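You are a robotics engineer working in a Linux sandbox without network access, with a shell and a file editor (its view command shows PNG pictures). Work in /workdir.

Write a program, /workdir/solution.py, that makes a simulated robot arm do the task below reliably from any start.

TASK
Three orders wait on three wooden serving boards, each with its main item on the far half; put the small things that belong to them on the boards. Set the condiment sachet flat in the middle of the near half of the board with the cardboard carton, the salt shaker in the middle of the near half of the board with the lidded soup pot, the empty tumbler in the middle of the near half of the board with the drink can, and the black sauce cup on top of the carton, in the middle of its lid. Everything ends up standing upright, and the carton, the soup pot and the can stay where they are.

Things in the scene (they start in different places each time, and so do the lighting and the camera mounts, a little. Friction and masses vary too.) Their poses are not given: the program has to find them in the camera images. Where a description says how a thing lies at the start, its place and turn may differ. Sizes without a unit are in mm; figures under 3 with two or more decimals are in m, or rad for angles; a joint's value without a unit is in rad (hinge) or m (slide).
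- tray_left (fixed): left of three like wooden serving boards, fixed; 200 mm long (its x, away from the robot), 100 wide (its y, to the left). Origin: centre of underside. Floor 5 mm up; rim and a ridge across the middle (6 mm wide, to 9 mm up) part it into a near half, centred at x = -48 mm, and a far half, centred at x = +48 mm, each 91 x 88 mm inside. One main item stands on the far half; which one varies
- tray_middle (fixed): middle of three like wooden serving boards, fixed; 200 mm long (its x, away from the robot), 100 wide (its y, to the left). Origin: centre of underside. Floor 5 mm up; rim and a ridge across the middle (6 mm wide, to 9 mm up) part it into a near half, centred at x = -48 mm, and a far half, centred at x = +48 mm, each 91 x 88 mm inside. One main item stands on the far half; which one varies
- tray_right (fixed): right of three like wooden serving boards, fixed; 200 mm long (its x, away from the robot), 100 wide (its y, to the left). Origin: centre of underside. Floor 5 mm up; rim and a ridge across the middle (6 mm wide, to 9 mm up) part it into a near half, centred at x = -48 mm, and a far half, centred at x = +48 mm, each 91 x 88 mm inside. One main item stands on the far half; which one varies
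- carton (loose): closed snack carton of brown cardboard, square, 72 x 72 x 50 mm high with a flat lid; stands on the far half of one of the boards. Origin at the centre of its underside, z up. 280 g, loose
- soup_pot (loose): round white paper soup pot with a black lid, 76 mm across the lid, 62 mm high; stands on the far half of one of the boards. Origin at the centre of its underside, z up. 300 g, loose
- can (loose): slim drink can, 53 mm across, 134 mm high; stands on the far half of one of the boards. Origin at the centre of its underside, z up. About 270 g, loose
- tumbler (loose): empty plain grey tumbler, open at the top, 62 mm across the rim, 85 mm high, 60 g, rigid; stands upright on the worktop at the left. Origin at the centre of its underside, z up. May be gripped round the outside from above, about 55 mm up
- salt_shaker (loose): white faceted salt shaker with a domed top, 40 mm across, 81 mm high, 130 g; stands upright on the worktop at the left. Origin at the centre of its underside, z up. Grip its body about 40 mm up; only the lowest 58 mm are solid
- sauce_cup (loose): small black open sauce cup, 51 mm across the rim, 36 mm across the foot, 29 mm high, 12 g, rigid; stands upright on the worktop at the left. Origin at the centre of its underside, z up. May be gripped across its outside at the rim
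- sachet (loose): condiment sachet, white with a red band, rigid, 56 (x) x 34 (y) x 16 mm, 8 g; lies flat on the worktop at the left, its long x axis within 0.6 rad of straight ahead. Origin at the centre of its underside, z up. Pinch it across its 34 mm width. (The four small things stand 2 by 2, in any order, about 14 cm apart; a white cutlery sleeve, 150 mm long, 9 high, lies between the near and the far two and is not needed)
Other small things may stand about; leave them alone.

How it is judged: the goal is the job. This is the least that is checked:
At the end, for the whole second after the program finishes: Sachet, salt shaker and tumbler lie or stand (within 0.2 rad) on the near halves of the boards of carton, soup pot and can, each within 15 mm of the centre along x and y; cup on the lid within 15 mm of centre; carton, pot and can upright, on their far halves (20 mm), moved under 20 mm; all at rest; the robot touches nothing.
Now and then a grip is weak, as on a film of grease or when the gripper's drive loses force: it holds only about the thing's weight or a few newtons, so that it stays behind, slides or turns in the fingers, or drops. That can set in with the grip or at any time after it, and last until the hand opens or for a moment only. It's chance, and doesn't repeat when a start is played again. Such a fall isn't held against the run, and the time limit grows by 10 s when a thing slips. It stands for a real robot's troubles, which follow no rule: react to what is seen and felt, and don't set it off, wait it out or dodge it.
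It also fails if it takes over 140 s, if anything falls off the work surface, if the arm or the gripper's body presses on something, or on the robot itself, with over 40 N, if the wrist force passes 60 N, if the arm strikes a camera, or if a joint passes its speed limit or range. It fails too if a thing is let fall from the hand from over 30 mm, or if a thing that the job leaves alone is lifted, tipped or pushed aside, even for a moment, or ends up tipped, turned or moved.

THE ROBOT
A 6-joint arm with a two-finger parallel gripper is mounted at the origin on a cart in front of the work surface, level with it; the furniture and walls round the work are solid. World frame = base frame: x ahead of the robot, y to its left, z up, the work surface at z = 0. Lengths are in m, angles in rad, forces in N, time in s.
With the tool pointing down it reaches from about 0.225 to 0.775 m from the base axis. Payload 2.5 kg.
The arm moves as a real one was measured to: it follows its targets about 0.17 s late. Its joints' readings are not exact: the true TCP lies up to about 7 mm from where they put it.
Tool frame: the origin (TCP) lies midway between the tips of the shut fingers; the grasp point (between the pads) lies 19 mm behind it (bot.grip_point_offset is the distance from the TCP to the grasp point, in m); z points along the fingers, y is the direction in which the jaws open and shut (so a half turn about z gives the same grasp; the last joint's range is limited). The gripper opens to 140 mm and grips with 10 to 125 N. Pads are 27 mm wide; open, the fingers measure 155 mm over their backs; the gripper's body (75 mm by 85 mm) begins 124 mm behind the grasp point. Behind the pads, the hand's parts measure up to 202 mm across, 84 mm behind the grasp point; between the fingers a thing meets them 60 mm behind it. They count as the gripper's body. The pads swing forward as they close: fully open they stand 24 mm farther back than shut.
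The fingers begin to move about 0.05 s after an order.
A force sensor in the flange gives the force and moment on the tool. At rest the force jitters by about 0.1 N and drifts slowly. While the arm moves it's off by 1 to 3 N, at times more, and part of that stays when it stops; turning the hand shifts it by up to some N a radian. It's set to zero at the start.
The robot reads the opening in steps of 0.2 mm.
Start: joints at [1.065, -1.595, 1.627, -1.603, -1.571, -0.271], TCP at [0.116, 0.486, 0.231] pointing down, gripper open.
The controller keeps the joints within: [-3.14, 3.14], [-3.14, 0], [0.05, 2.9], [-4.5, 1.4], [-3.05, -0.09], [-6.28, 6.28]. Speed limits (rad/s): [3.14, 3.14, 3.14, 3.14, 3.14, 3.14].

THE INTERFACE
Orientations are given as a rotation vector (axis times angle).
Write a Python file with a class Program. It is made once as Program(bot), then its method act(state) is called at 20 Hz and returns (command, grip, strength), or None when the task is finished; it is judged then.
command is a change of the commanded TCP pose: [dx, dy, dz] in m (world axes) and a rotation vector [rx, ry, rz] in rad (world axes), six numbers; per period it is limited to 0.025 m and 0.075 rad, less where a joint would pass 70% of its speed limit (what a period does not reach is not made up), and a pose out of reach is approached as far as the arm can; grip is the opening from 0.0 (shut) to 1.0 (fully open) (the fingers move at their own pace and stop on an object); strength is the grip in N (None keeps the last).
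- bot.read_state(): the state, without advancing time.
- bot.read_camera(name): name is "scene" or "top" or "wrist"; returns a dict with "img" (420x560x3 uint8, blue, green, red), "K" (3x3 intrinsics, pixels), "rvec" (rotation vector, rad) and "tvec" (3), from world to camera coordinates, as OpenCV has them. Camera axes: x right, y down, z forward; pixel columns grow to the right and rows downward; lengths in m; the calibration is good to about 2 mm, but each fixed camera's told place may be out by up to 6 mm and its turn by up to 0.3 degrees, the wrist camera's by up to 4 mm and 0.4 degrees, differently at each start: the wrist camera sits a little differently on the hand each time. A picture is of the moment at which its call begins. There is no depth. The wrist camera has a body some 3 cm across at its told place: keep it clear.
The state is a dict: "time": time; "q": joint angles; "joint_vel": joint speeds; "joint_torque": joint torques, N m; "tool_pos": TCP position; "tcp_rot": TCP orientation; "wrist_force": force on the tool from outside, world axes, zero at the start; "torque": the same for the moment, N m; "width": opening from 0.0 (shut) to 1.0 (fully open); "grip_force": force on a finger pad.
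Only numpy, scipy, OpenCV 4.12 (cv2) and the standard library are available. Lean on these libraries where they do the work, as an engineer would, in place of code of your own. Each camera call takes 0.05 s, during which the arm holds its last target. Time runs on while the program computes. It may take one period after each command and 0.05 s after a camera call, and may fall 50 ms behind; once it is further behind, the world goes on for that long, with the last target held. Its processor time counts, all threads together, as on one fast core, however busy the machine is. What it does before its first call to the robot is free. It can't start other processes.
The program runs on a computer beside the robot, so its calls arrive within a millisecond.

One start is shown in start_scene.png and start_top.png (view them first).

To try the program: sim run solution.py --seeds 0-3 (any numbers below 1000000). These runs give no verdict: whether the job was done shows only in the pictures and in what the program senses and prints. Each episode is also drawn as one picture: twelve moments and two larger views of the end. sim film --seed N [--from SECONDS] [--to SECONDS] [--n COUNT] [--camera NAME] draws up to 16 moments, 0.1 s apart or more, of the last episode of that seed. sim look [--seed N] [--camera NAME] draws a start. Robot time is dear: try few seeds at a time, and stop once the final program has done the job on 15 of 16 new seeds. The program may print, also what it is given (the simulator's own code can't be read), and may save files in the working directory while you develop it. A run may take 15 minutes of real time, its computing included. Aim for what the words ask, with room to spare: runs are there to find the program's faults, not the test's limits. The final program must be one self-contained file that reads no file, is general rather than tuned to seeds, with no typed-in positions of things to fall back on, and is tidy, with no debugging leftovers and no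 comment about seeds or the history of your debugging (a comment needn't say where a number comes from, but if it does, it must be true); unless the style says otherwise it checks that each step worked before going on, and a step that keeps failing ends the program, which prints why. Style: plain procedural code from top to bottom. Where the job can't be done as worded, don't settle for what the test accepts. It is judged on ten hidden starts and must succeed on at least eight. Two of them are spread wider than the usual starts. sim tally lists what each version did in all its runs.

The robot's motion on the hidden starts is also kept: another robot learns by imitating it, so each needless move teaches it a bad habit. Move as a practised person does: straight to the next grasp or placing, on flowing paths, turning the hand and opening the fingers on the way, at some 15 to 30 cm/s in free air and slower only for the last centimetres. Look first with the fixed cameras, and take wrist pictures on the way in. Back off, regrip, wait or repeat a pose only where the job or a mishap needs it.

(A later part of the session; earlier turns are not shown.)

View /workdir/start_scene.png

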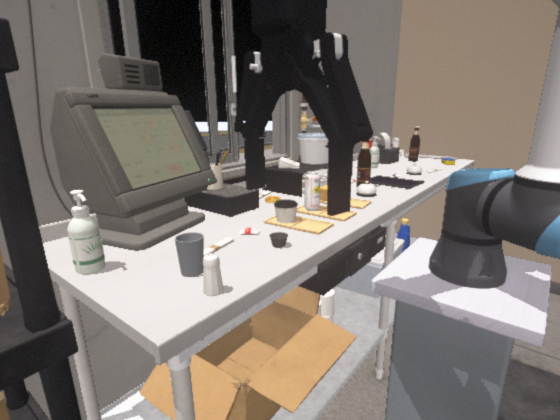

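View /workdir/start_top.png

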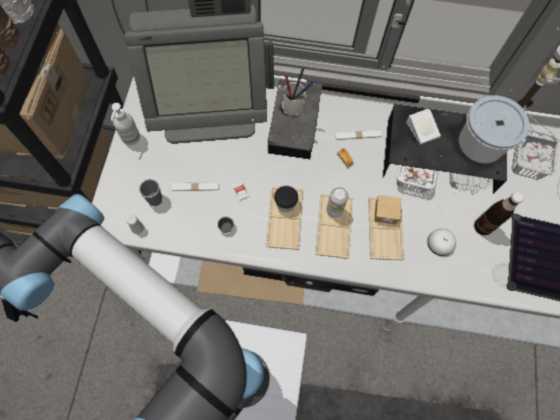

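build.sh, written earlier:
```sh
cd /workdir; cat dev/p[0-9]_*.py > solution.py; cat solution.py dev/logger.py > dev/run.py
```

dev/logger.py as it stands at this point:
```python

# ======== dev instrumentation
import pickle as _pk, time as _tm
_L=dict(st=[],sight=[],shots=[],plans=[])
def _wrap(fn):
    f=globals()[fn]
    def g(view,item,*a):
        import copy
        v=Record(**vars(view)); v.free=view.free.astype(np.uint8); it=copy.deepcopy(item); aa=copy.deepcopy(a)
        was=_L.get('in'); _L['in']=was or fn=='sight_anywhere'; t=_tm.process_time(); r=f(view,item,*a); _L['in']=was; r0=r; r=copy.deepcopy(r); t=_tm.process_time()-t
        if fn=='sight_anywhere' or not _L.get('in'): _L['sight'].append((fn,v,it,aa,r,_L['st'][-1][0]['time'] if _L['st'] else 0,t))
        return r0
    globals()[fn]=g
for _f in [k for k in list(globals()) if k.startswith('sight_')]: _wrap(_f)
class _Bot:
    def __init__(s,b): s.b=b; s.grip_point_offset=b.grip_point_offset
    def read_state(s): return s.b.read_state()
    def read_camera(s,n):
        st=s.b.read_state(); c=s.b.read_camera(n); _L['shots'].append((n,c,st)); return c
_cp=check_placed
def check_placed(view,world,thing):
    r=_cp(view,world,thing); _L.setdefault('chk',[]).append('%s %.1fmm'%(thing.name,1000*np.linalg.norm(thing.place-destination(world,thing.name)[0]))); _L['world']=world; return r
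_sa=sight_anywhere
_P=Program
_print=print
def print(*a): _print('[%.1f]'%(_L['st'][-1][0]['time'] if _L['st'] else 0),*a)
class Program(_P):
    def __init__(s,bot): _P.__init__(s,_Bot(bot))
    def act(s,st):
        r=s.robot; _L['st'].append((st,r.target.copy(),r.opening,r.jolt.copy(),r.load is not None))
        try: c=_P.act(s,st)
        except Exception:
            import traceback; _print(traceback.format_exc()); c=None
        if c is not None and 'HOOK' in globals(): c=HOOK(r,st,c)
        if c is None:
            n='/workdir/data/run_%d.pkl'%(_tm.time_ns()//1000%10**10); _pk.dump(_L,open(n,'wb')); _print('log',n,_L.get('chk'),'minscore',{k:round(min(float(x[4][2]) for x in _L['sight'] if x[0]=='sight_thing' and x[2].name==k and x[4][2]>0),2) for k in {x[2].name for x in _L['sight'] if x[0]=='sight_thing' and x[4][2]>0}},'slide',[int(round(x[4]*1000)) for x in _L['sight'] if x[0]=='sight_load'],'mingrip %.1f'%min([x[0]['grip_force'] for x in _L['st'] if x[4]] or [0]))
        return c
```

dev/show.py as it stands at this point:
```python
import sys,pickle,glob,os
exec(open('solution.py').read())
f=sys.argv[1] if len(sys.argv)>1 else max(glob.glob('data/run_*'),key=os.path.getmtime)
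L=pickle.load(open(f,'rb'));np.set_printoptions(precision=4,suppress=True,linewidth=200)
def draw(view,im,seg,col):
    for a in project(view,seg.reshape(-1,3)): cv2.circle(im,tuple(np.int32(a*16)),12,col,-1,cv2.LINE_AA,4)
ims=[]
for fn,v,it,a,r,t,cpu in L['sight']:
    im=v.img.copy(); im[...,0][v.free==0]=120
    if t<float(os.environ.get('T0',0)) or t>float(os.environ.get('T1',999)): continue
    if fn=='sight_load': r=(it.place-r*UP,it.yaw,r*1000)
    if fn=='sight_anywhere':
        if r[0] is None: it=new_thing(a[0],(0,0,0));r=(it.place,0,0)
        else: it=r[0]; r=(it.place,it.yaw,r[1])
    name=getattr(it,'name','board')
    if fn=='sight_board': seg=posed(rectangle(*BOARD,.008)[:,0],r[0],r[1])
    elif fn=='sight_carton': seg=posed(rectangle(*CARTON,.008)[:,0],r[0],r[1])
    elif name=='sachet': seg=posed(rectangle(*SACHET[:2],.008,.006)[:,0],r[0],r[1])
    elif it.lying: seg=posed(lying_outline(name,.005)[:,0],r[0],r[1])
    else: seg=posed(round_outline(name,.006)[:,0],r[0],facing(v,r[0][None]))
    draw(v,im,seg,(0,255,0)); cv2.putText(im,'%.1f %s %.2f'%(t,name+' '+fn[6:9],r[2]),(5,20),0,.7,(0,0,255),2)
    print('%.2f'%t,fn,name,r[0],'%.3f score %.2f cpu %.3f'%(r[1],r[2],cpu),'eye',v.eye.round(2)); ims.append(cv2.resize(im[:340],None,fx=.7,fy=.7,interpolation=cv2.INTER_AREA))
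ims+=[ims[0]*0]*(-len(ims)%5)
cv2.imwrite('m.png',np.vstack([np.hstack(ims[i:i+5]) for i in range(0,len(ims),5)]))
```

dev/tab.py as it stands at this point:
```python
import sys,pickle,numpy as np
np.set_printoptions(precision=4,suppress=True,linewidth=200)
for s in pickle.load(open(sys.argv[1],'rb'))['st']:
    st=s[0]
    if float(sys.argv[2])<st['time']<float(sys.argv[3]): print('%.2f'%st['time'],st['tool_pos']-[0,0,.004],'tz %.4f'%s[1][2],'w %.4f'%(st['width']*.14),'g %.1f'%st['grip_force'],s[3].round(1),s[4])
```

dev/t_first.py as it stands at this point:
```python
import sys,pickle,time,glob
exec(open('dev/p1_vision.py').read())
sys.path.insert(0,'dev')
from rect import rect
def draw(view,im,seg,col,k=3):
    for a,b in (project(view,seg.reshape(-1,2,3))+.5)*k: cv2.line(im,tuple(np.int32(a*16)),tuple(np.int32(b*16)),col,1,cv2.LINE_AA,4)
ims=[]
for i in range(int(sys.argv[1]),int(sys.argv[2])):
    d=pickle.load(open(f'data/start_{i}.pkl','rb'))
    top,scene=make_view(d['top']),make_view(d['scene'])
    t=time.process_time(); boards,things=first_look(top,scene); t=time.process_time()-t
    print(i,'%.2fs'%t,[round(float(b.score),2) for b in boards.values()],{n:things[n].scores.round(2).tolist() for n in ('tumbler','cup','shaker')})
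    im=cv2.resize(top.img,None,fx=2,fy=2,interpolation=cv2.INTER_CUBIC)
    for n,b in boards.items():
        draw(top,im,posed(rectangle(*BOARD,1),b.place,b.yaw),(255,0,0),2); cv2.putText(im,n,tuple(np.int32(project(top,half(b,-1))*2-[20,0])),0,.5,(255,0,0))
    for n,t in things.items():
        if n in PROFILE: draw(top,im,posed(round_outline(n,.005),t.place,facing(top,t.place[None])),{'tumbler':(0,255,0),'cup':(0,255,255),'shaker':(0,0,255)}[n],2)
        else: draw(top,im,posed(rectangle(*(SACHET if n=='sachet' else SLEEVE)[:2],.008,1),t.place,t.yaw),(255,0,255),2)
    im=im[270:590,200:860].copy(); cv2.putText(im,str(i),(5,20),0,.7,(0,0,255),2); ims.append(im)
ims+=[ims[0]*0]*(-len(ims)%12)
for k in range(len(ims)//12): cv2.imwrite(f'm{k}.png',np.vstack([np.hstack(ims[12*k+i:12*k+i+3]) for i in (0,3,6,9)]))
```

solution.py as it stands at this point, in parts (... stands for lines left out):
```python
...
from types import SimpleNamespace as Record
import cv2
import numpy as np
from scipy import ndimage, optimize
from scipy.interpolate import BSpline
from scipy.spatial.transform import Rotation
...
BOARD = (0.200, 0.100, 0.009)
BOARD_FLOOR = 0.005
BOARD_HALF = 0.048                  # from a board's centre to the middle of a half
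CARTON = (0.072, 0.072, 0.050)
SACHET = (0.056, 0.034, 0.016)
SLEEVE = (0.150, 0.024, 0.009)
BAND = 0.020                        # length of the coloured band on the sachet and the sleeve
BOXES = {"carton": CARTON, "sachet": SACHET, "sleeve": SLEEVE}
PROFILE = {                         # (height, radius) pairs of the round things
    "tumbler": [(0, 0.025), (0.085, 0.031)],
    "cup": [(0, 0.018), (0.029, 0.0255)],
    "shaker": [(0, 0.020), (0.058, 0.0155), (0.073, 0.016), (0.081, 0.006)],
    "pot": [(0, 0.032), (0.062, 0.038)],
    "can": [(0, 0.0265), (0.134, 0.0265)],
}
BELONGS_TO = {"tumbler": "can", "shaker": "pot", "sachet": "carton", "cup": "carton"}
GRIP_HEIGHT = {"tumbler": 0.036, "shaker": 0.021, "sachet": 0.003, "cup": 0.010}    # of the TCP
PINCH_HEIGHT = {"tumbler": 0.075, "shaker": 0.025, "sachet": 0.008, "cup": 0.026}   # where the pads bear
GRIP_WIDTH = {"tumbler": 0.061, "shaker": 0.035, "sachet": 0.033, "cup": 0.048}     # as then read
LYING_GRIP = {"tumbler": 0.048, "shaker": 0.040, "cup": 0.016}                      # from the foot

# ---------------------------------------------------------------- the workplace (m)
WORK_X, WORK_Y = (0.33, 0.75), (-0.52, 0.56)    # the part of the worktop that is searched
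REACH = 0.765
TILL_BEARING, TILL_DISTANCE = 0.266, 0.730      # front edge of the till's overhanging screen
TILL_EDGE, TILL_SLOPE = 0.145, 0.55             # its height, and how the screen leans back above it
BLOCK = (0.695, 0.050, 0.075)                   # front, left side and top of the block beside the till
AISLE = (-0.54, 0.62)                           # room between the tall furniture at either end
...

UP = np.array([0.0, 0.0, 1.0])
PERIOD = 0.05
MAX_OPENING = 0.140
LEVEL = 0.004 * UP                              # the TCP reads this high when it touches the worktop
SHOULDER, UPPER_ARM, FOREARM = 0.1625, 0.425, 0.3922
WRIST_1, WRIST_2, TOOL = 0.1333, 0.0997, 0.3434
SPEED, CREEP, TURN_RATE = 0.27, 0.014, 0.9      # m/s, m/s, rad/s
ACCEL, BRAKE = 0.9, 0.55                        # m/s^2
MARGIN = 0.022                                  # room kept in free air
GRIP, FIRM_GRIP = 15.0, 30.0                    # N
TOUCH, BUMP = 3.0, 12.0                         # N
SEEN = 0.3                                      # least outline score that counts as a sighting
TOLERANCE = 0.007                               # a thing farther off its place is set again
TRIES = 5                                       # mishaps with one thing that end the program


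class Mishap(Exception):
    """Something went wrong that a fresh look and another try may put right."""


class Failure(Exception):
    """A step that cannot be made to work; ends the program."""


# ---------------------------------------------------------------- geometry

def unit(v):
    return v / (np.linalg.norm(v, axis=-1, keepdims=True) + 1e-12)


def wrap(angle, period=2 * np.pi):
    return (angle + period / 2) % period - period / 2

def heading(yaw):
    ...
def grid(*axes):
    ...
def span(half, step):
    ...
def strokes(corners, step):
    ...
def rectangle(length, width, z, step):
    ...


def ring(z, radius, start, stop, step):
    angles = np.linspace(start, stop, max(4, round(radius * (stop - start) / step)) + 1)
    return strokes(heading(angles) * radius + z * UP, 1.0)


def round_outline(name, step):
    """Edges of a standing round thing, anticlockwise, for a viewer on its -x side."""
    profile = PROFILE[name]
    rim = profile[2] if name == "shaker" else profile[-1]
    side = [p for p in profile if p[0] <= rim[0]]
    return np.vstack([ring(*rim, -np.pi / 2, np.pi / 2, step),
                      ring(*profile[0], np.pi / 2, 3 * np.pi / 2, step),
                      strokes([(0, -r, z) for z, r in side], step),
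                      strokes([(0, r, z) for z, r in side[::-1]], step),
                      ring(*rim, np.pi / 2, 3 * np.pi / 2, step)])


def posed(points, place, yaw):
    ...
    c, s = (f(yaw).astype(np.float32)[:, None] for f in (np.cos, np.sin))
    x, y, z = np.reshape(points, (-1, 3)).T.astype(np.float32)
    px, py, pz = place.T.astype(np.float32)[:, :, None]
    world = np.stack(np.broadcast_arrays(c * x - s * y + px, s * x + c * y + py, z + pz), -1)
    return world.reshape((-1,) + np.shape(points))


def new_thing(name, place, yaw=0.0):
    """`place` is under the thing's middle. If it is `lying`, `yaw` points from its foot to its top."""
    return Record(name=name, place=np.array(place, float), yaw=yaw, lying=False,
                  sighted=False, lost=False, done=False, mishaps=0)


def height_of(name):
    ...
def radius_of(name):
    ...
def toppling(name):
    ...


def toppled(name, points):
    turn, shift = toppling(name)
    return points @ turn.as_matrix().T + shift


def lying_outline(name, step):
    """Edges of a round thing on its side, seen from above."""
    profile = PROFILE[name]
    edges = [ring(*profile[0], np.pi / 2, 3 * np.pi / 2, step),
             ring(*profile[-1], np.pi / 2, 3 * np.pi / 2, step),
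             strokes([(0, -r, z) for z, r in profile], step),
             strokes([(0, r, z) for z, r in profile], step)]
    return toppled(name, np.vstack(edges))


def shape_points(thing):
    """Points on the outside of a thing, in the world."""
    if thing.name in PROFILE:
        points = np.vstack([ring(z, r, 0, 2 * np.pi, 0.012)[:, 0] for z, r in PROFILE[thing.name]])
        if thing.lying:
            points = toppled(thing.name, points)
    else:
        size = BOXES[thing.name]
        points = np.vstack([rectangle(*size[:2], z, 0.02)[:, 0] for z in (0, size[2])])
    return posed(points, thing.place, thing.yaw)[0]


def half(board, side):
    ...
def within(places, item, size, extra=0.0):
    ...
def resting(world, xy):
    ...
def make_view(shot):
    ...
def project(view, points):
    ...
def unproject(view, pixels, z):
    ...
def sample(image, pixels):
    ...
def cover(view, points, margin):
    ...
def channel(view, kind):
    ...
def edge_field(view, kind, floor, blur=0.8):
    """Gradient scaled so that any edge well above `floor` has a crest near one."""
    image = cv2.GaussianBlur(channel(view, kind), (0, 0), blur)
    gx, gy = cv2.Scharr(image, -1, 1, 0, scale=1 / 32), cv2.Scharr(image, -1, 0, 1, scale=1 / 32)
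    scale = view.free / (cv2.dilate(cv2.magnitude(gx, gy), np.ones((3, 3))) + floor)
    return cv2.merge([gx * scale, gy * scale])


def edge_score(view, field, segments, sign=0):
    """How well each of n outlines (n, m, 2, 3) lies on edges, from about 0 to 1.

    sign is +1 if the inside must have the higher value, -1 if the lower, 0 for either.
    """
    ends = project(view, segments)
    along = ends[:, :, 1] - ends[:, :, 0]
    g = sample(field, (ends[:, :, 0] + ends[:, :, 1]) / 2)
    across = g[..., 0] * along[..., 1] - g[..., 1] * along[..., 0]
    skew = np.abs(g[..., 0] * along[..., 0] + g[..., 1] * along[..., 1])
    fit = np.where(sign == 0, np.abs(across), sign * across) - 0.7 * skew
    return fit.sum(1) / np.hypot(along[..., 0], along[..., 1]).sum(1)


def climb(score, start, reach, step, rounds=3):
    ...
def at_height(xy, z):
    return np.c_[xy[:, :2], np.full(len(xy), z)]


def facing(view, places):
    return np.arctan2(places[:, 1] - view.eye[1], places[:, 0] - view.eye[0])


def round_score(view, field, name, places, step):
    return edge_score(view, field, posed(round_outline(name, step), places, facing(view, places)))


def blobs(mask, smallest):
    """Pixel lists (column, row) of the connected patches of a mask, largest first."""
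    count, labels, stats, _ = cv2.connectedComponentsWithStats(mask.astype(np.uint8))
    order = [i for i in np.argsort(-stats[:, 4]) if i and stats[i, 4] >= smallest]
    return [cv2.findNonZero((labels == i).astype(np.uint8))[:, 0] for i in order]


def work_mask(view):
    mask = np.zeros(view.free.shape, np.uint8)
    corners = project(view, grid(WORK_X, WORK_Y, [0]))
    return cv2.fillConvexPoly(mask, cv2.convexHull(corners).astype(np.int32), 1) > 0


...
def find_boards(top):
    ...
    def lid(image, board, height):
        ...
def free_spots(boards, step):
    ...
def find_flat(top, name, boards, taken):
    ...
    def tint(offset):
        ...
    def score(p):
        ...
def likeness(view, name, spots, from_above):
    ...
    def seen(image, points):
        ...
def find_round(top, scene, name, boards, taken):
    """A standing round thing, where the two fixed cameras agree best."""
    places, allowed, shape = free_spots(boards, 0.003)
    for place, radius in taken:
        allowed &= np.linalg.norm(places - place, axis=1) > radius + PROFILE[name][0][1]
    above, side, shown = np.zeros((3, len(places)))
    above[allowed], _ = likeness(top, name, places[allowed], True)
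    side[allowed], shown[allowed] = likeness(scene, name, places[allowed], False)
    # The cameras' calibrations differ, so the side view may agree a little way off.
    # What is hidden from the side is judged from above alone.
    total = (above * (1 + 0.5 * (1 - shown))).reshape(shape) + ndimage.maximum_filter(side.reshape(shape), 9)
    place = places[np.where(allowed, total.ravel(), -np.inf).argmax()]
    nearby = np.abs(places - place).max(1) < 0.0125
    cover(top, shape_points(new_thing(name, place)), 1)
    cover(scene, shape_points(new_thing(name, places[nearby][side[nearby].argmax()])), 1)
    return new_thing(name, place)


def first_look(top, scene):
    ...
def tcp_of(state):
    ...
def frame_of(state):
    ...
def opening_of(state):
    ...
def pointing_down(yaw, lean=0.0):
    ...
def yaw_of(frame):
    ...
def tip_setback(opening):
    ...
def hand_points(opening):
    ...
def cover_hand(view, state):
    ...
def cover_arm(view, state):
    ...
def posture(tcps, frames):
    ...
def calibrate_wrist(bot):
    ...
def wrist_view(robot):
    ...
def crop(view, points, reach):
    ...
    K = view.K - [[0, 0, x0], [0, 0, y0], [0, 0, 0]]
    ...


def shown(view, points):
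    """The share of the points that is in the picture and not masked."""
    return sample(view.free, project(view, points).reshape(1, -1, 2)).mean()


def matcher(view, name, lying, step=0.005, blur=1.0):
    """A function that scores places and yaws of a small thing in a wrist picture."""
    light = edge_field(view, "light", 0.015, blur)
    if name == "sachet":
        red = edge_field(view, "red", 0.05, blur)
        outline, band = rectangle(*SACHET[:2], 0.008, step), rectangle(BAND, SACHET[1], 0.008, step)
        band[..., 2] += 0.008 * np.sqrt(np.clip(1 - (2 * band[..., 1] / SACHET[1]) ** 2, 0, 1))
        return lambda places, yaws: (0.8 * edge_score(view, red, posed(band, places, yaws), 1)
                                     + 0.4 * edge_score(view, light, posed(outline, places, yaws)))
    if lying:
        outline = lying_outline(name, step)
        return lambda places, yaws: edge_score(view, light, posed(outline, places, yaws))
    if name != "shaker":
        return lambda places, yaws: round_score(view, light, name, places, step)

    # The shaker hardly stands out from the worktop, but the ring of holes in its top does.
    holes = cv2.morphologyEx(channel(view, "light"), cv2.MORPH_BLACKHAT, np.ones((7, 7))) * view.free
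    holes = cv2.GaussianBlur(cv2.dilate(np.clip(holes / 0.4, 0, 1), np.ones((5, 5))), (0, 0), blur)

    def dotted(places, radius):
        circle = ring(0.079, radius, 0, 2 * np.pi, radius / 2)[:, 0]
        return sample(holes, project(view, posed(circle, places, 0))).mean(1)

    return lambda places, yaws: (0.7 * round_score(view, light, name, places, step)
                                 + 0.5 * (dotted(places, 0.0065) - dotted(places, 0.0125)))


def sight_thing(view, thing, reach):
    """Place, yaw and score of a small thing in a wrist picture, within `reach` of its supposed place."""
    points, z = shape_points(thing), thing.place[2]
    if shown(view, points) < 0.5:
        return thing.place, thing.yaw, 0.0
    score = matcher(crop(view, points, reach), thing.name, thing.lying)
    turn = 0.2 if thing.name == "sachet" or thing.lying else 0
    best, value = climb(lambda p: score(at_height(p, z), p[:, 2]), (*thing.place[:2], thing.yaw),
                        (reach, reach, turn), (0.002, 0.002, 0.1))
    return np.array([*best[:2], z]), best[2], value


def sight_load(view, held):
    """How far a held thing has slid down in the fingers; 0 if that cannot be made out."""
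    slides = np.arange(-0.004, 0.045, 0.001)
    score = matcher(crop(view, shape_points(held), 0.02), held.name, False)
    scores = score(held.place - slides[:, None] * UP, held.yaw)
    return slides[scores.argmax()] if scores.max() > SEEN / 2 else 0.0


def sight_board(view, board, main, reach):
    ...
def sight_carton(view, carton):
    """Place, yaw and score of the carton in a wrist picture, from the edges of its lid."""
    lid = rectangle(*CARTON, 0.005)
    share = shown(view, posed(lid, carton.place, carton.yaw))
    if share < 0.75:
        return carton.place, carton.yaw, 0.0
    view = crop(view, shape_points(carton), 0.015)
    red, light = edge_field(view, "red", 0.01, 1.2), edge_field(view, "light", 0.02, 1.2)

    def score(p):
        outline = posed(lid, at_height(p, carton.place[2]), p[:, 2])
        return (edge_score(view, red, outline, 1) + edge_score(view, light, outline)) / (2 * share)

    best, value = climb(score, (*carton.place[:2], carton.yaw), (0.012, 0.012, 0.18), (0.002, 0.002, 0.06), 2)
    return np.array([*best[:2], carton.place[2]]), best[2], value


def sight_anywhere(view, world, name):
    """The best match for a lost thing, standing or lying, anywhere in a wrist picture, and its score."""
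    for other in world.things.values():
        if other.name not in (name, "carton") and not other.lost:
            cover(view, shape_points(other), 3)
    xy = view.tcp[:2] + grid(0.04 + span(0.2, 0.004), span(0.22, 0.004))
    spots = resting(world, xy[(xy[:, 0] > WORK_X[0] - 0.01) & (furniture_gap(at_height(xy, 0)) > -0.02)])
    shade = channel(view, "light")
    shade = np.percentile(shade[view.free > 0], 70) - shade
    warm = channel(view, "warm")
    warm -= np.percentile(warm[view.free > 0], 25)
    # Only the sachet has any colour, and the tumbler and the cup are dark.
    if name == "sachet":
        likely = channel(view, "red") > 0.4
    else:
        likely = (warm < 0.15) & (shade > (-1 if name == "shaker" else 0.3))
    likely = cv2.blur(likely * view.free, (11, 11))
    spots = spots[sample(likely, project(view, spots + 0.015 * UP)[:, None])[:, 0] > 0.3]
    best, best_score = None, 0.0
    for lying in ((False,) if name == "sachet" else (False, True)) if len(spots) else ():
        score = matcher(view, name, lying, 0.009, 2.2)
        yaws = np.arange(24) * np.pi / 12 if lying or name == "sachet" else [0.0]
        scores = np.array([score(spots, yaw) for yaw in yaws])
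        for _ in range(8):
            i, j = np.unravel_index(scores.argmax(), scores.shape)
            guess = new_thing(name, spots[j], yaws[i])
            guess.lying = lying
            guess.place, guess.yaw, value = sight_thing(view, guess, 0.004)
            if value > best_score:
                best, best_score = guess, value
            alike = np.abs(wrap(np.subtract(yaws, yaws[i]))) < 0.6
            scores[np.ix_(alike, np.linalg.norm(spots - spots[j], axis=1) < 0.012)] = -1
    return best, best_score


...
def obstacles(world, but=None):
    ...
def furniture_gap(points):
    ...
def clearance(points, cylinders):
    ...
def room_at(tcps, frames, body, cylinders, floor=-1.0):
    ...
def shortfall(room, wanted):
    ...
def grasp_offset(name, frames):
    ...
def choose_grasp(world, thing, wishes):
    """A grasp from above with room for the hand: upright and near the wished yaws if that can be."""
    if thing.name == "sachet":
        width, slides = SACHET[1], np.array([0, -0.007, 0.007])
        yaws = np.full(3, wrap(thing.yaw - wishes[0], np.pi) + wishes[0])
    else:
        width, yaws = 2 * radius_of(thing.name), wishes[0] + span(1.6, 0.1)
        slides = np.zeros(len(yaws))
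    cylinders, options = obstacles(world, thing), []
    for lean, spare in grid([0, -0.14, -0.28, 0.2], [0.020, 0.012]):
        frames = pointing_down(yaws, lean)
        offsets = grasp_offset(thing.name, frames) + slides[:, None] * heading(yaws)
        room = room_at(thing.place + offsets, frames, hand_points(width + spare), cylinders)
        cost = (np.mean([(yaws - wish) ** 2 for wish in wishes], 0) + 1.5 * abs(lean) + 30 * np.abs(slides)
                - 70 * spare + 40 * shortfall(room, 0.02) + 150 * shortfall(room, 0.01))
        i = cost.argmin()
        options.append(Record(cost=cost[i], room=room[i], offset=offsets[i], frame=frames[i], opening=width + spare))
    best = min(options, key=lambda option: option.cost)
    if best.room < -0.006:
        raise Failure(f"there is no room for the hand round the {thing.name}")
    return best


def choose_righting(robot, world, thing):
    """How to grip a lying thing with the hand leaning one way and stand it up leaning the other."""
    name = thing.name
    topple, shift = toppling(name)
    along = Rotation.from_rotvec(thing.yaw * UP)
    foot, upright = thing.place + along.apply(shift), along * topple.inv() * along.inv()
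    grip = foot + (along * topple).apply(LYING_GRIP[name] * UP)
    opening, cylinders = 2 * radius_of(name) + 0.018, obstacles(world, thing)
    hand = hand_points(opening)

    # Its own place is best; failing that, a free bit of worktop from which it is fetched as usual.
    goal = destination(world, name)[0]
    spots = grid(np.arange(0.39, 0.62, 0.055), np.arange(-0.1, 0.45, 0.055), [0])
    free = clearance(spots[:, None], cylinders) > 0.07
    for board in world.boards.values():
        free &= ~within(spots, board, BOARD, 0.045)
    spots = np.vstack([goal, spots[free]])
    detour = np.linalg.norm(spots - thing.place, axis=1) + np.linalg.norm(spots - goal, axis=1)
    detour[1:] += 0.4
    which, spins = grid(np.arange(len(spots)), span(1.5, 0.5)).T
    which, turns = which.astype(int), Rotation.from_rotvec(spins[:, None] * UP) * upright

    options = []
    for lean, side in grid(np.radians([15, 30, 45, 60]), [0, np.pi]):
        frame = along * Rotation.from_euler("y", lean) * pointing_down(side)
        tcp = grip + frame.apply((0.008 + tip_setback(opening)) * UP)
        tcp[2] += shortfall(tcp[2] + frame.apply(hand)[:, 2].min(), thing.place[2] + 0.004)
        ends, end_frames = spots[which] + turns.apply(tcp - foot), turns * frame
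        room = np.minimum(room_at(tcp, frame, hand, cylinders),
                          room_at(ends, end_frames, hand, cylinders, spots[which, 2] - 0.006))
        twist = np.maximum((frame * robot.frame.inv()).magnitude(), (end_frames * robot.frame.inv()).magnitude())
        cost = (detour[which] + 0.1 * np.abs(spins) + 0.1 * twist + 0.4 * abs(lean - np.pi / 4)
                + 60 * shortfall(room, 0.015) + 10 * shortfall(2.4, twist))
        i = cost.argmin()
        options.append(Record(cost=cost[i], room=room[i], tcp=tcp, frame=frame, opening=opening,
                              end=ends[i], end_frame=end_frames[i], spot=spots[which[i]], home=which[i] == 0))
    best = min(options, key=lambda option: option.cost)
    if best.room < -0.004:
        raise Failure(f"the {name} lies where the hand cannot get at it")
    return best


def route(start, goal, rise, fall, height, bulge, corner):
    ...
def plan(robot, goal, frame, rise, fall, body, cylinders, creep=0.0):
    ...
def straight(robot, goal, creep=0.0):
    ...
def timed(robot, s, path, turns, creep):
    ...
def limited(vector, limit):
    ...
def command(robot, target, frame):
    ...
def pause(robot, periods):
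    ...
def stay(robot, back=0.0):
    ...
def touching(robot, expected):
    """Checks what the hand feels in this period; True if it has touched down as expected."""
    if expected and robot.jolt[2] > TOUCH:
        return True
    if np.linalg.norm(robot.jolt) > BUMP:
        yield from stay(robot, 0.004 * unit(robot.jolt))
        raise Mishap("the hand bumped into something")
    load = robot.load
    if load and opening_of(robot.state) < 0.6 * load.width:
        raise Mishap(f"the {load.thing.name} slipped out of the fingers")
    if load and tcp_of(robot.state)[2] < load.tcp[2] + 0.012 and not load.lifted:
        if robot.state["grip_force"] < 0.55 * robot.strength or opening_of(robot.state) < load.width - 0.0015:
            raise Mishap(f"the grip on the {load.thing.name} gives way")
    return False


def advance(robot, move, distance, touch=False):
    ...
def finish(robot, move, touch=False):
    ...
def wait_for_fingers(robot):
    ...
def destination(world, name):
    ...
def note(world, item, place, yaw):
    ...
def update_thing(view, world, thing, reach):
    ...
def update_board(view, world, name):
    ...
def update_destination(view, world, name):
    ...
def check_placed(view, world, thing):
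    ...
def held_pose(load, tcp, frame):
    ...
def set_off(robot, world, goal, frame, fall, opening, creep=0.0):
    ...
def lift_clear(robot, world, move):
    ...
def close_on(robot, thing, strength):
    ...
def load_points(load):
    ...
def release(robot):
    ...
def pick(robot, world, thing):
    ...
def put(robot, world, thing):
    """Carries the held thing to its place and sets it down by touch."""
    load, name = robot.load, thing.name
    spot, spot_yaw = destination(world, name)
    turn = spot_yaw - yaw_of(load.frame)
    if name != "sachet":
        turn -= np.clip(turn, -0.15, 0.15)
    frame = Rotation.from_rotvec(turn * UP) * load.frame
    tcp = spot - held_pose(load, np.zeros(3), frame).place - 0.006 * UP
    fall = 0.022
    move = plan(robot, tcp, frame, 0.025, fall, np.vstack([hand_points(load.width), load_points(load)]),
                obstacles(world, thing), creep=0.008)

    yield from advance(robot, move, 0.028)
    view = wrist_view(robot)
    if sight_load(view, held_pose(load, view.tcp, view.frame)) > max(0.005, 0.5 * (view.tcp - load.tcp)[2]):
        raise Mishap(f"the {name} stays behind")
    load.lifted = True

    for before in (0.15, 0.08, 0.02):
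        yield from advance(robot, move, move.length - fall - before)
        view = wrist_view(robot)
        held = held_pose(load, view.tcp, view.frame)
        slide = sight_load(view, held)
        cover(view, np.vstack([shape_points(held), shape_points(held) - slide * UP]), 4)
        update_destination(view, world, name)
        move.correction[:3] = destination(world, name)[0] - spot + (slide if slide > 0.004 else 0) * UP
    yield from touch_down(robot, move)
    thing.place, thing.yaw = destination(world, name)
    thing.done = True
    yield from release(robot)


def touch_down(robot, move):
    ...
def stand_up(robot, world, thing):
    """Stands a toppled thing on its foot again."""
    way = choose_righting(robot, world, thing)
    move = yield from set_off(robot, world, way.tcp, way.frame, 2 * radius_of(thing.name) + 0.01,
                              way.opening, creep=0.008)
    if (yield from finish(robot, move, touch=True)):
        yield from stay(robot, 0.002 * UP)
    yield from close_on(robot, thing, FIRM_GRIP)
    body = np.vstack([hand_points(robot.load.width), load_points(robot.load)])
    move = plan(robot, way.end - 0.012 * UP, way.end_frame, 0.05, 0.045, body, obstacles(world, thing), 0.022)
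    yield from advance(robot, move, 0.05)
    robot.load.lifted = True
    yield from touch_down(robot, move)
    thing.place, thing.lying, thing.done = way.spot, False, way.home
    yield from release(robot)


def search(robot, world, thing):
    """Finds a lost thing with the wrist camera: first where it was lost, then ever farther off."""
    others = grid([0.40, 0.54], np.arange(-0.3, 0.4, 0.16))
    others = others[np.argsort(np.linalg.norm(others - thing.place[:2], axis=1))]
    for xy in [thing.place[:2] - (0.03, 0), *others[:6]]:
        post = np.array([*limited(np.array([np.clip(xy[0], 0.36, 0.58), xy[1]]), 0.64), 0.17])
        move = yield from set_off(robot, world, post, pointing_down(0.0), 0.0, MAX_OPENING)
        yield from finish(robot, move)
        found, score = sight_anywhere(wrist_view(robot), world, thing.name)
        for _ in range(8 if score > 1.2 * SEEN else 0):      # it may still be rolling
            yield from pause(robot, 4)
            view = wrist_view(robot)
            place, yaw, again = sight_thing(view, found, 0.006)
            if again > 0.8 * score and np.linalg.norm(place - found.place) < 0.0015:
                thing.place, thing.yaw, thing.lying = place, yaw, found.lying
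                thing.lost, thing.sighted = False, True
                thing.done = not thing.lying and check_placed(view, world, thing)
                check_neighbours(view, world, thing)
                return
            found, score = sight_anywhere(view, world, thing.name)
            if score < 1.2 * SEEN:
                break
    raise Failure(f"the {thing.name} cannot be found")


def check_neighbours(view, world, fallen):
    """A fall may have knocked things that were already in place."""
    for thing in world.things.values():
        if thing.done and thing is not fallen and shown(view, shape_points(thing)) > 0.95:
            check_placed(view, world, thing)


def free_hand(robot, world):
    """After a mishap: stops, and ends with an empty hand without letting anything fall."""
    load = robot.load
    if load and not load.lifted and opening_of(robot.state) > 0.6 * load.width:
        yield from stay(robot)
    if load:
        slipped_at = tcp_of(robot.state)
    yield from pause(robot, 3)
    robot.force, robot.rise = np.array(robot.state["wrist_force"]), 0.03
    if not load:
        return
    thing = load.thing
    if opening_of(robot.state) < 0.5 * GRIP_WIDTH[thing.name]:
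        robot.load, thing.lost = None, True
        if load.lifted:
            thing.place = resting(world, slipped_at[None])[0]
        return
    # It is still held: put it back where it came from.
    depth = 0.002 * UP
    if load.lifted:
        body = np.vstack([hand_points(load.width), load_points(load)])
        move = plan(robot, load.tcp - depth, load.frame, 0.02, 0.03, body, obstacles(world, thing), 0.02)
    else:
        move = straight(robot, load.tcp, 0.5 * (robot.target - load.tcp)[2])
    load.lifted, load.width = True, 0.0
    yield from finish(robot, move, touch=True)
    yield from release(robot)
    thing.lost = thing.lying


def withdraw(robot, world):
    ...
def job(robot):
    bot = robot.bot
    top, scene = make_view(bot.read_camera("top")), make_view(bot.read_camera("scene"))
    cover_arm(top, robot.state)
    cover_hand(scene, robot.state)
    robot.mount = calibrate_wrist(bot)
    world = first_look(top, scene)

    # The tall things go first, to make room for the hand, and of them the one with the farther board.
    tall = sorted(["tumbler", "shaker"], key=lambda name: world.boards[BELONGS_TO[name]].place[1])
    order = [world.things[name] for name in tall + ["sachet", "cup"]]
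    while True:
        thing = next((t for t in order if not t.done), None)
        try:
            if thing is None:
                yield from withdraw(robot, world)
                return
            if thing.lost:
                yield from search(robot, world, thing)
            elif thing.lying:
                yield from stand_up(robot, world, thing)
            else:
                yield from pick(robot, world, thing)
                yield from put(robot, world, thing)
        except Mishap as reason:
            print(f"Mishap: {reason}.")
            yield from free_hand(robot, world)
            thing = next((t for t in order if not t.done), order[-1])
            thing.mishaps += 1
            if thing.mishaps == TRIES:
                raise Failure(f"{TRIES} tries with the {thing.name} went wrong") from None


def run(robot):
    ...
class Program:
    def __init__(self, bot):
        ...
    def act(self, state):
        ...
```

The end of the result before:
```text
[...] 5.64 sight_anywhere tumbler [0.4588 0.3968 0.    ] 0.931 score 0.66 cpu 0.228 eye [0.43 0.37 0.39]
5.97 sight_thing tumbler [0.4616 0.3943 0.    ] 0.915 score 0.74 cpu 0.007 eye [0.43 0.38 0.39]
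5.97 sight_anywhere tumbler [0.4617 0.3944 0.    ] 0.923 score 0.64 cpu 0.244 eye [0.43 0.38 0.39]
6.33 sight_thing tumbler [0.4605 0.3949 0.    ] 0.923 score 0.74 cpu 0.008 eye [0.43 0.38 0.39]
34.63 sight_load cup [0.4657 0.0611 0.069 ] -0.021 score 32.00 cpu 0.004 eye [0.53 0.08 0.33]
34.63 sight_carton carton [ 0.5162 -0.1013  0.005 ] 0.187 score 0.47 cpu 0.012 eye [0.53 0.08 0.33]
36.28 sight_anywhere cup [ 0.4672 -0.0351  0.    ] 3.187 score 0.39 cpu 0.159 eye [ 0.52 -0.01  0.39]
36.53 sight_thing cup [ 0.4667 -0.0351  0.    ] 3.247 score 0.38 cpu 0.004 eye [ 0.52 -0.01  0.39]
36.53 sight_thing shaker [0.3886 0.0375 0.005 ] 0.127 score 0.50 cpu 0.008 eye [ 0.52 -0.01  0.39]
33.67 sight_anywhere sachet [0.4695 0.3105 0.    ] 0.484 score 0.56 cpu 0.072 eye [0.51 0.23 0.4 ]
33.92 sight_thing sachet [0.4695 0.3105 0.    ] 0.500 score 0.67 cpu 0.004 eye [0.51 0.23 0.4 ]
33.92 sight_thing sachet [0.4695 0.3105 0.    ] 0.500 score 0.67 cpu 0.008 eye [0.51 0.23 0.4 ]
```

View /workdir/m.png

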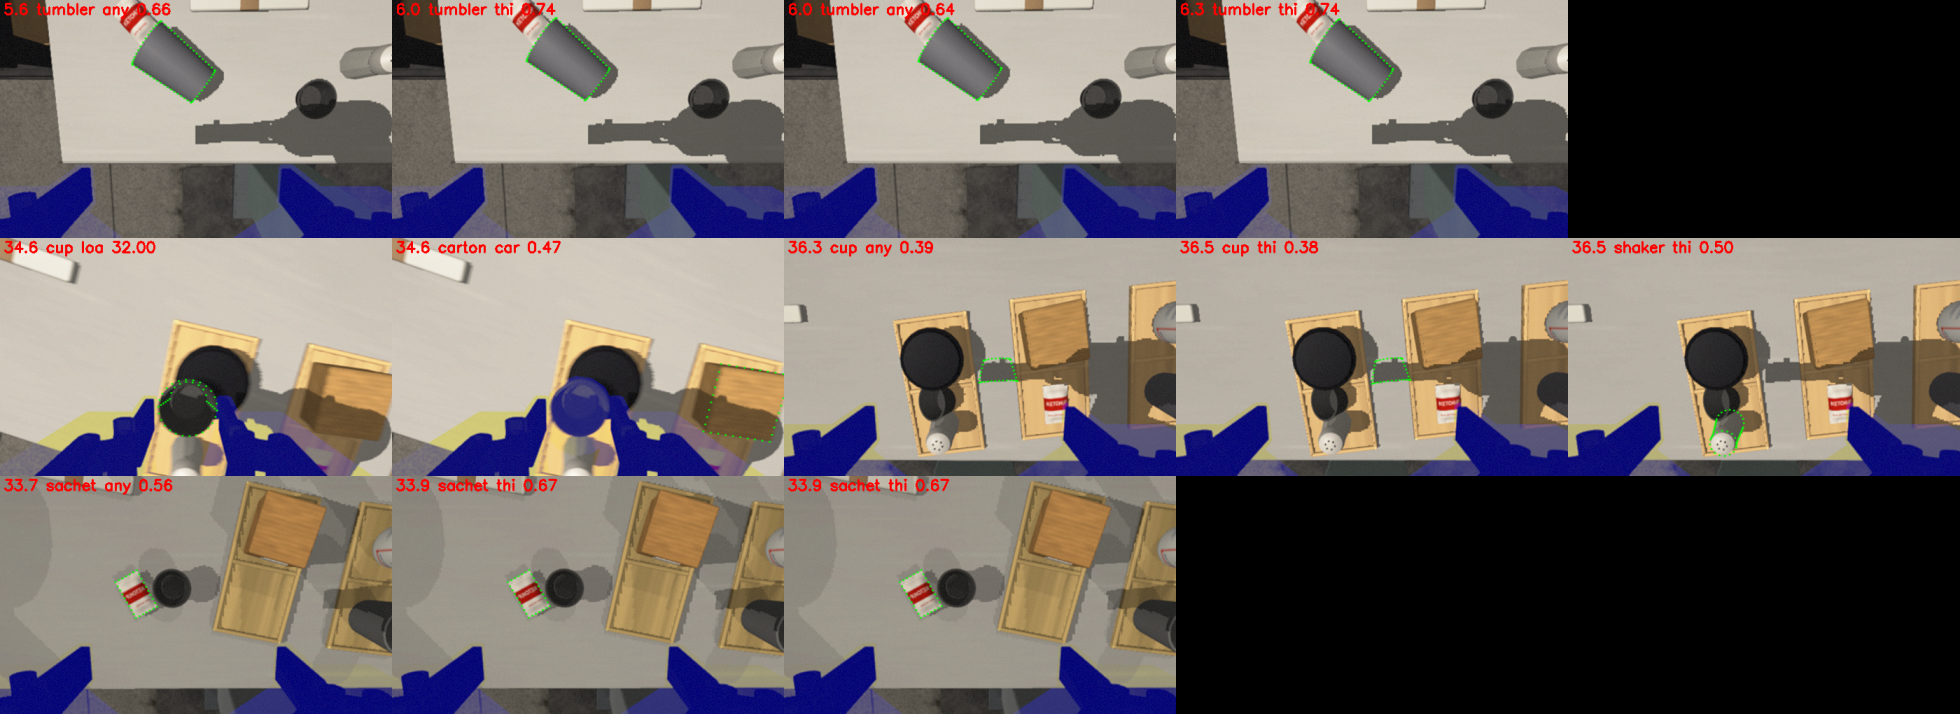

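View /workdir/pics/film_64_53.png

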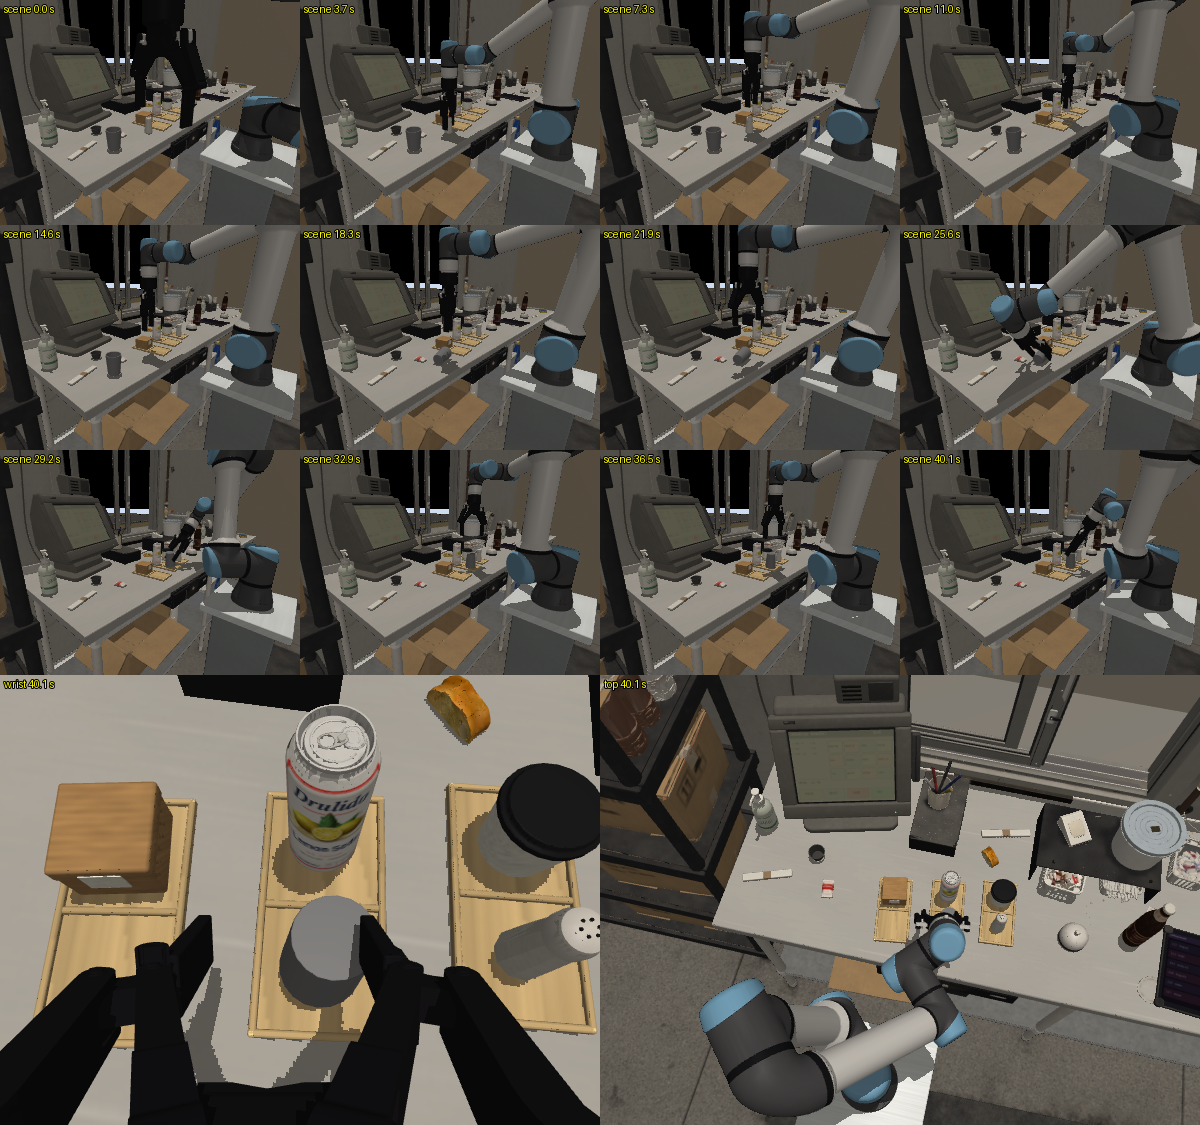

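```bash
cd /workdir; python3 - <<'E'
exec(open('/workdir/dev/ed.py').read())
sub(P1,"SPEED, CREEP, TURN_RATE = 0.27, 0.014, 0.9","SPEED, CREEP, TURN_RATE = 0.27, 0.011, 0.9")
sub(P1,"GRIP, FIRM_GRIP = 15.0, 30.0","GRIP, FIRM_GRIP = 12.0, 20.0")
sub(P1,'''BELONGS_TO =''','''TUMBLER_WALL = 0.0027
BELONGS_TO =''')
sub(P1,'''class Failure(Exception):
    """A step that cannot be made to work; ends the program."""
''','''class Failure(Exception):
    """A step that cannot be made to work; ends the program."""


class NoRoom(Failure):
    """The hand cannot get at a thing, at least until its neighbours are gone."""
''')
between(P1,"def round_outline","def posed",'''def rim_of(name):
    return PROFILE[name][2 if name == "shaker" else -1]


def round_outline(name, step):
    """Edges of a standing round thing for a viewer on its -x side."""
    side = [p for p in PROFILE[name] if p[0] <= rim_of(name)[0]]
    edges = [ring(*rim_of(name), 0, 2 * np.pi, step), ring(*side[0], np.pi / 2, 3 * np.pi / 2, step),
             strokes([(0, -r, z) for z, r in side], step), strokes([(0, r, z) for z, r in side], step)]
    if name == "tumbler":
        edges.append(ring(side[-1][0], side[-1][1] - TUMBLER_WALL, 0, 2 * np.pi, 2 * step))
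    return np.vstack(edges)


''')
between(P1,"def lying_outline","def shape_points",'''def lying_outline(name, step, eye):
    """Edges of a round thing on its side, for a viewer at `eye` (relative to its place and yaw)."""
    profile = PROFILE[name]
    turn, shift = toppling(name)
    eye = turn.inv().apply(eye - shift)
    edges = [strokes([(0, side * r, z) for z, r in profile], step) for side in (-1, 1)]
    for (z, r), faces_viewer in ((profile[0], eye[2] < -0.03), (profile[-1], eye[2] > profile[-1][0] + 0.03)):
        edges.append(ring(z, r, np.pi / 2, (2.5 if faces_viewer else 1.5) * np.pi, step))
    return toppled(name, posed(np.vstack(edges), np.zeros(3), np.arctan2(-eye[1], -eye[0]))[0])


''')
sub(P1,"def edge_score(view, field, segments, sign=0):","def edge_score(view, field, segments, sign=0, weight=1.0):")
sub(P1,'''    fit = np.where(sign == 0, np.abs(across), sign * across) - 0.7 * skew
    return fit.sum(1) / np.hypot(along[..., 0], along[..., 1]).sum(1)''','''    fit = (sign * across if sign else np.abs(across)) - 0.7 * skew
    return (weight * fit).sum(1) / (weight * np.hypot(along[..., 0], along[..., 1])).sum(1)''')
sub(P1,"sign is +1 if the inside must have the higher value, -1 if the lower, 0 for either.","With sign=1 the outline runs anticlockwise and its inside must have the higher value.")
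sub(P1,"(sign * across if sign else","(across if sign else")
between(P1,"def round_score","def blobs",'''def round_score(view, field, name, places, step):
    """Edge score of a standing round thing, leaving out the edges that its own top hides."""
    outline, (top, radius) = round_outline(name, step), rim_of(name)
    x, y, z = outline.mean(1).T.astype(np.float32)
    eye = (view.eye - places).astype(np.float32)
    share = (top - z) / (eye[:, 2:] - z)
    crossing = np.hypot(x - share * (np.hypot(eye[:, :1], eye[:, 1:2]) + x), y * (1 - share))
    visible = (z > top - 1e-4) | (crossing > radius + 0.0005)
    return edge_score(view, field, posed(outline, places, facing(view, places)), weight=visible)


''')
between(P2,"def matcher","    light = edge_field",'''def matcher(view, thing, step=0.005, blur=1.0):
    """A function that scores places and yaws of a small thing, near its supposed pose, in a wrist picture."""
    name = thing.name
''')
sub(P2,'''    if lying:
        outline = lying_outline(name, step)
''','''    if thing.lying:
        outline = lying_outline(name, step, Rotation.from_rotvec(-thing.yaw * UP).apply(view.eye - thing.place))
''')
sub(P2,"matcher(crop(view, points, reach), thing.name, thing.lying)","matcher(crop(view, points, reach), thing)")
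sub(P2,"0.02), held.name, False)","0.02), held)")
sub(P1,"def new_thing(name, place, yaw=0.0):","def new_thing(name, place, yaw=0.0, lying=False):")
sub(P1,"yaw=yaw, lying=False,","yaw=yaw, lying=lying,")
sub(P2,'''(shade > (-1 if name == "shaker" else 0.3))''','''(shade > {"shaker": -1, "tumbler": 0.25, "cup": 0.75}[name])''')
sub(P2,'''        score = matcher(view, name, lying, 0.009, 2.2)''','''        score = matcher(view, new_thing(name, view.eye * (1, 1, 0), 0.0, lying), 0.009, 2.2)''')
sub(P2,'''            guess = new_thing(name, spots[j], yaws[i])
            guess.lying = lying
''','''            guess = new_thing(name, spots[j], yaws[i], lying)
''')
sub(P3,'raise Failure(f"there is no room','raise NoRoom(f"there is no room')
sub(P3,'raise Failure(f"the {name} lies where','raise NoRoom(f"the {name} lies where')
sub(P3,'''    if expected and robot.jolt[2] > TOUCH:
        return True
''','''    # The pads feel a held thing land a period sooner than the wrist does.
    if expected and (robot.jolt[2] > TOUCH or robot.load and robot.squeeze > 1.2 and near_rest(robot)):
        return True
''') if 0 else None
sub(P4,"obstacles(world, thing), creep=0.008)","obstacles(world, thing), creep=0.0105)")
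sub(P4,"(slide if slide > 0.004 else 0) * UP","max(slide - 0.001, 0) * UP")
between(P4,"def search","def check_neighbours",'''def look_from(robot, world, xy):
    """Takes the open hand high above a point of the worktop."""
    post = np.array([*limited(np.array([np.clip(xy[0] - 0.03, 0.36, 0.58), xy[1]]), 0.64), 0.17])
    move = yield from set_off(robot, world, post, pointing_down(0.0), 0.0, MAX_OPENING)
    yield from finish(robot, move)


def spot_at_rest(robot, world, name):
    """A lost thing as the wrist camera sees it once it has stopped rolling, and that picture."""
    found = None
    for _ in range(12):
        view, before = wrist_view(robot), found
        found, score = sight_anywhere(view, world, name)
        if score < 1.4 * SEEN and before is None:
            break
        if score < 1.4 * SEEN:
            found = None
        elif before and np.linalg.norm(found.place - before.place) < 0.002:
            return found, view
        yield from pause(robot, 3)
    return None, view


def search(robot, world, thing):
    """Finds a lost thing with the wrist camera: first where it was lost, then ever farther off."""
    posts = grid([0.43, 0.57], np.arange(-0.3, 0.45, 0.18))
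    posts = posts[np.argsort(np.linalg.norm(posts - thing.place[:2], axis=1))]
    for xy in [thing.place[:2], *posts[:7]]:
        yield from look_from(robot, world, xy)
        found, view = yield from spot_at_rest(robot, world, thing.name)
        if found and found.lying:
            # Its foot is easily taken for its top: compare both ways round, in two views.
            aside = 0.05 * heading(found.yaw) * np.sign((found.place - view.eye) @ heading(found.yaw))
            yield from look_from(robot, world, found.place + aside)
            views = view, wrist_view(robot)
            ways = [new_thing(thing.name, found.place, found.yaw + turn, True) for turn in (0, np.pi)]
            fits = [[sight_thing(v, way, 0.008) for v in views] for way in ways]
            found.place, found.yaw, score = max(fits, key=lambda fit: fit[0][2] + fit[1][2])[1]
            found = found if score > 1.2 * SEEN else None
        if found:
            thing.place, thing.yaw, thing.lying = found.place, found.yaw, found.lying
            thing.lost, thing.sighted = False, True
            thing.done = not thing.lying and check_placed(view, world, thing)
            check_neighbours(wrist_view(robot), world, thing)
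            return
    raise Failure(f"the {thing.name} cannot be found")


''')
between(P4,"def check_neighbours","def free_hand",'''def check_neighbours(view, world, fallen):
    """A fall may have knocked the other small things."""
    cover(view, shape_points(fallen), 0)
    for thing in world.things.values():
        if thing.name in BELONGS_TO and not thing.lost and shown(view, shape_points(thing)) > 0.95:
            if thing.done:
                check_placed(view, world, thing)
            else:
                update_thing(view, world, thing, 0.02)


''')
sub(P4,'''        except Mishap as reason:
''','''        except NoRoom:
            if thing.postponed or sum(not t.done for t in order) == 1:
                raise
            thing.postponed = True
            order = [t for t in order if t is not thing] + [thing]
        except Mishap as reason:
''')
sub(P1,"done=False, mishaps=0)","done=False, postponed=False, mishaps=0)")
sub(P4,"0.05, 0.045, body, obstacles(world, thing), 0.022)","0.05, 0.045, body, obstacles(world, thing), 0.024)")
L='/workdir/dev/logger.py'
sub(L,"_pk.dump(_L,open(n,'wb'));","_b=_pk.dumps(_L); [open(n+('.%d'%k if k else ''),'wb').write(_b[k*60000000:(k+1)*60000000]) for k in range(len(_b)//60000000+1)];")
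sub(L,"v.free=view.free.astype(np.uint8)","v.free=np.packbits(view.free>0)")
for f in ('show','plot','tab'):
    s=open(f'/workdir/dev/{f}.py').read().replace("pickle.load(open(f,'rb'))","load(f)").replace("pickle.load(open(sys.argv[1],'rb'))","load(sys.argv[1])")
    open(f'/workdir/dev/{f}.py','w').write("exec(open('/workdir/dev/ld.py').read())\n"+s)
open('/workdir/dev/ld.py','w').write('''import pickle,glob,numpy as np
def load(f):
    L=pickle.loads(b''.join(open(g,'rb').read() for g in sorted(glob.glob(f+'*'))))
    for s in L['sight']: s[1].free=(np.unpackbits(s[1].free).reshape(420,560) if s[1].free.ndim==1 else s[1].free).astype(np.float32)
    return L
''')
sub('/workdir/dev/show.py',"lying_outline(name,.005)","lying_outline(name,.005,Rotation.from_rotvec(-r[1]*UP).apply(v.eye-r[0]))")
E
sh dev/build.sh; rm data/run_8367943642.pkl; mv data/run_* data/old; cat > dev/t_sc.py <<'E'
exec(open('/workdir/dev/ld.py').read());exec(open('/workdir/solution.py').read())
import copy,collections,sys
np.set_printoptions(precision=2,suppress=True,linewidth=200)
pos=collections.defaultdict(list);neg=collections.defaultdict(list)
rng=np.random.default_rng(0)
for f in sorted(glob.glob(sys.argv[1])):
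    L=load(f);out=[]
    for fn,v,it,a,r,t,cpu in L['sight']:
        if not hasattr(it,'lying'): continue
        if fn=='sight_load' and it.name in('tumbler','cup'):
            sl=np.arange(-0.004,.045,.001);sc=matcher(v,it)(it.place-sl[:,None]*UP,it.yaw)
            out.append('%s %d %.2f/%.2f'%(it.name[0],round(sl[sc.argmax()]*1000),sc.max(),sc[np.abs(sl-sl[sc.argmax()])>.005].max()))
        if fn=='sight_thing' and r[2]>0:
            s=sight_thing(v,it,*a)[2];pos[it.name+'L'*it.lying].append(s)
            if it.lying:
                j=copy.deepcopy(it);j.yaw+=np.pi;print('lying',it.name,round(float(s),2),'flipped %.2f'%sight_thing(v,j,.008)[2])
            j=copy.deepcopy(it);j.place=j.place+.07*heading(rng.uniform(-2,2));neg[it.name+'L'*it.lying].append(sight_thing(v,j,.016)[2])
    print(out)
for k in pos: print(k,'pos',np.percentile(pos[k],[0,5,25,50,90]),'neg',np.percentile(neg[k],[50,75,95,100]))
E
python3 dev/t_sc.py 'data/old/run_8*.pkl'; sed -i 's/,\[round(float(b.score).*$/)/' dev/t_first.py
cat > dev/t_first2.py <<'E'
import pickle
src=open('/workdir/solution.py').read().replace("    nearby = np.abs(places - place)","    t=np.where(allowed,total.ravel(),-9);M.setdefault(name,[]).append((t.max(),t.max()-t[np.linalg.norm(places-place,axis=1)>.025].max(),*place[:2]))\n    nearby = np.abs(places - place)")
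M={};exec(src);np.set_printoptions(precision=2,suppress=True,linewidth=200)
import glob
for i in range(len(glob.glob('data/start_*'))):
    d=pickle.load(open(f'data/start_{i}.pkl','rb'));st=d['state']
    top,scene=make_view(d['top']),make_view(d['scene']);cover_arm(top,st);cover_hand(scene,st);first_look(top,scene)
for k,m in M.items():
    m=np.array(m);o=np.argsort(m[:,1])[:6];print(k,'median margin %.2f'%np.median(m[:,1]),o);print(m[o])
E
python3 dev/t_first2.py
```

```text
['t 0 0.29/0.20', 't 0 0.27/0.18', 't 0 0.26/0.18', 't 0 0.26/0.15', 'c 0 0.34/0.23', 'c 0 0.36/0.18', 'c 0 0.35/0.20', 'c 0 0.32/0.21']
['t -2 0.25/0.20', 't -1 0.23/0.21', 't -1 0.23/0.20', 't -1 0.24/0.20', 'c 1 0.43/0.28', 'c 1 0.36/0.29', 'c 1 0.41/0.26', 'c 1 0.41/0.27']
['t -2 0.22/0.19', 't -2 0.21/0.19', 't -2 0.23/0.19', 't -2 0.22/0.20', 'c 1 0.44/0.36', 'c 1 0.34/0.32', 'c 1 0.42/0.33', 'c 2 0.37/0.31']
['t 0 0.29/0.23', 't 1 0.29/0.16', 't 1 0.31/0.17', 't 0 0.31/0.19', 'c 1 0.45/0.28', 'c 0 0.34/0.30', 'c 1 0.40/0.27', 'c 1 0.35/0.26']
lying tumbler 0.79 flipped 0.41
lying tumbler 0.78 flipped 0.41
['t 1 0.38/0.20']
lying tumbler 0.73 flipped 0.42
lying tumbler 0.74 flipped 0.38
lying cup 0.39 flipped 0.25
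['t -3 0.19/0.18', 'c 0 0.36/0.11', 'c 32 0.62/0.52']
tumbler pos [0.29 0.3  0.47 0.61 0.67] neg [0.09 0.14 0.18 0.19]
shaker pos [0.25 0.39 0.45 0.55 0.63] neg [0.08 0.17 0.24 0.29]
sachet pos [0.35 0.37 0.55 0.59 0.67] neg [0.04 0.08 0.18 0.22]
cup pos [0.35 0.39 0.44 0.67 0.79] neg [0.11 0.14 0.19 0.26]
tumblerL pos [0.73 0.73 0.74 0.76 0.79] neg [0.17 0.17 0.18 0.18]
cupL pos [0.39 0.39 0.39 0.39 0.39] neg [0.35 0.35 0.35 0.35]
tumbler median margin 0.61 [13  1  9 19 27 16]
[[1.97 0.4  0.56 0.21]
 [1.83 0.42 0.68 0.12]
 [1.77 0.43 0.66 0.21]
 [1.89 0.43 0.56 0.28]
 [2.07 0.46 0.53 0.17]
 [1.85 0.48 0.63 0.23]]
cup median margin 0.88 [ 7 18  8 19 39  9]
[[1.71 0.38 0.57 0.28]
 [1.81 0.49 0.49 0.39]
 [1.67 0.5  0.58 0.24]
 [1.85 0.52 0.63 0.33]
 [1.98 0.56 0.66 0.27]
 [2.14 0.59 0.47 0.44]]
shaker median margin 0.51 [ 3 27 45 12 44 33]
[[0.64 0.03 0.48 0.22]
 [0.62 0.05 0.37 0.46]
 [0.85 0.16 0.43 0.19]
 [0.91 0.26 0.36 0.29]
 [1.01 0.26 0.51 0.27]
 [0.84 0.29 0.41 0.15]]
```

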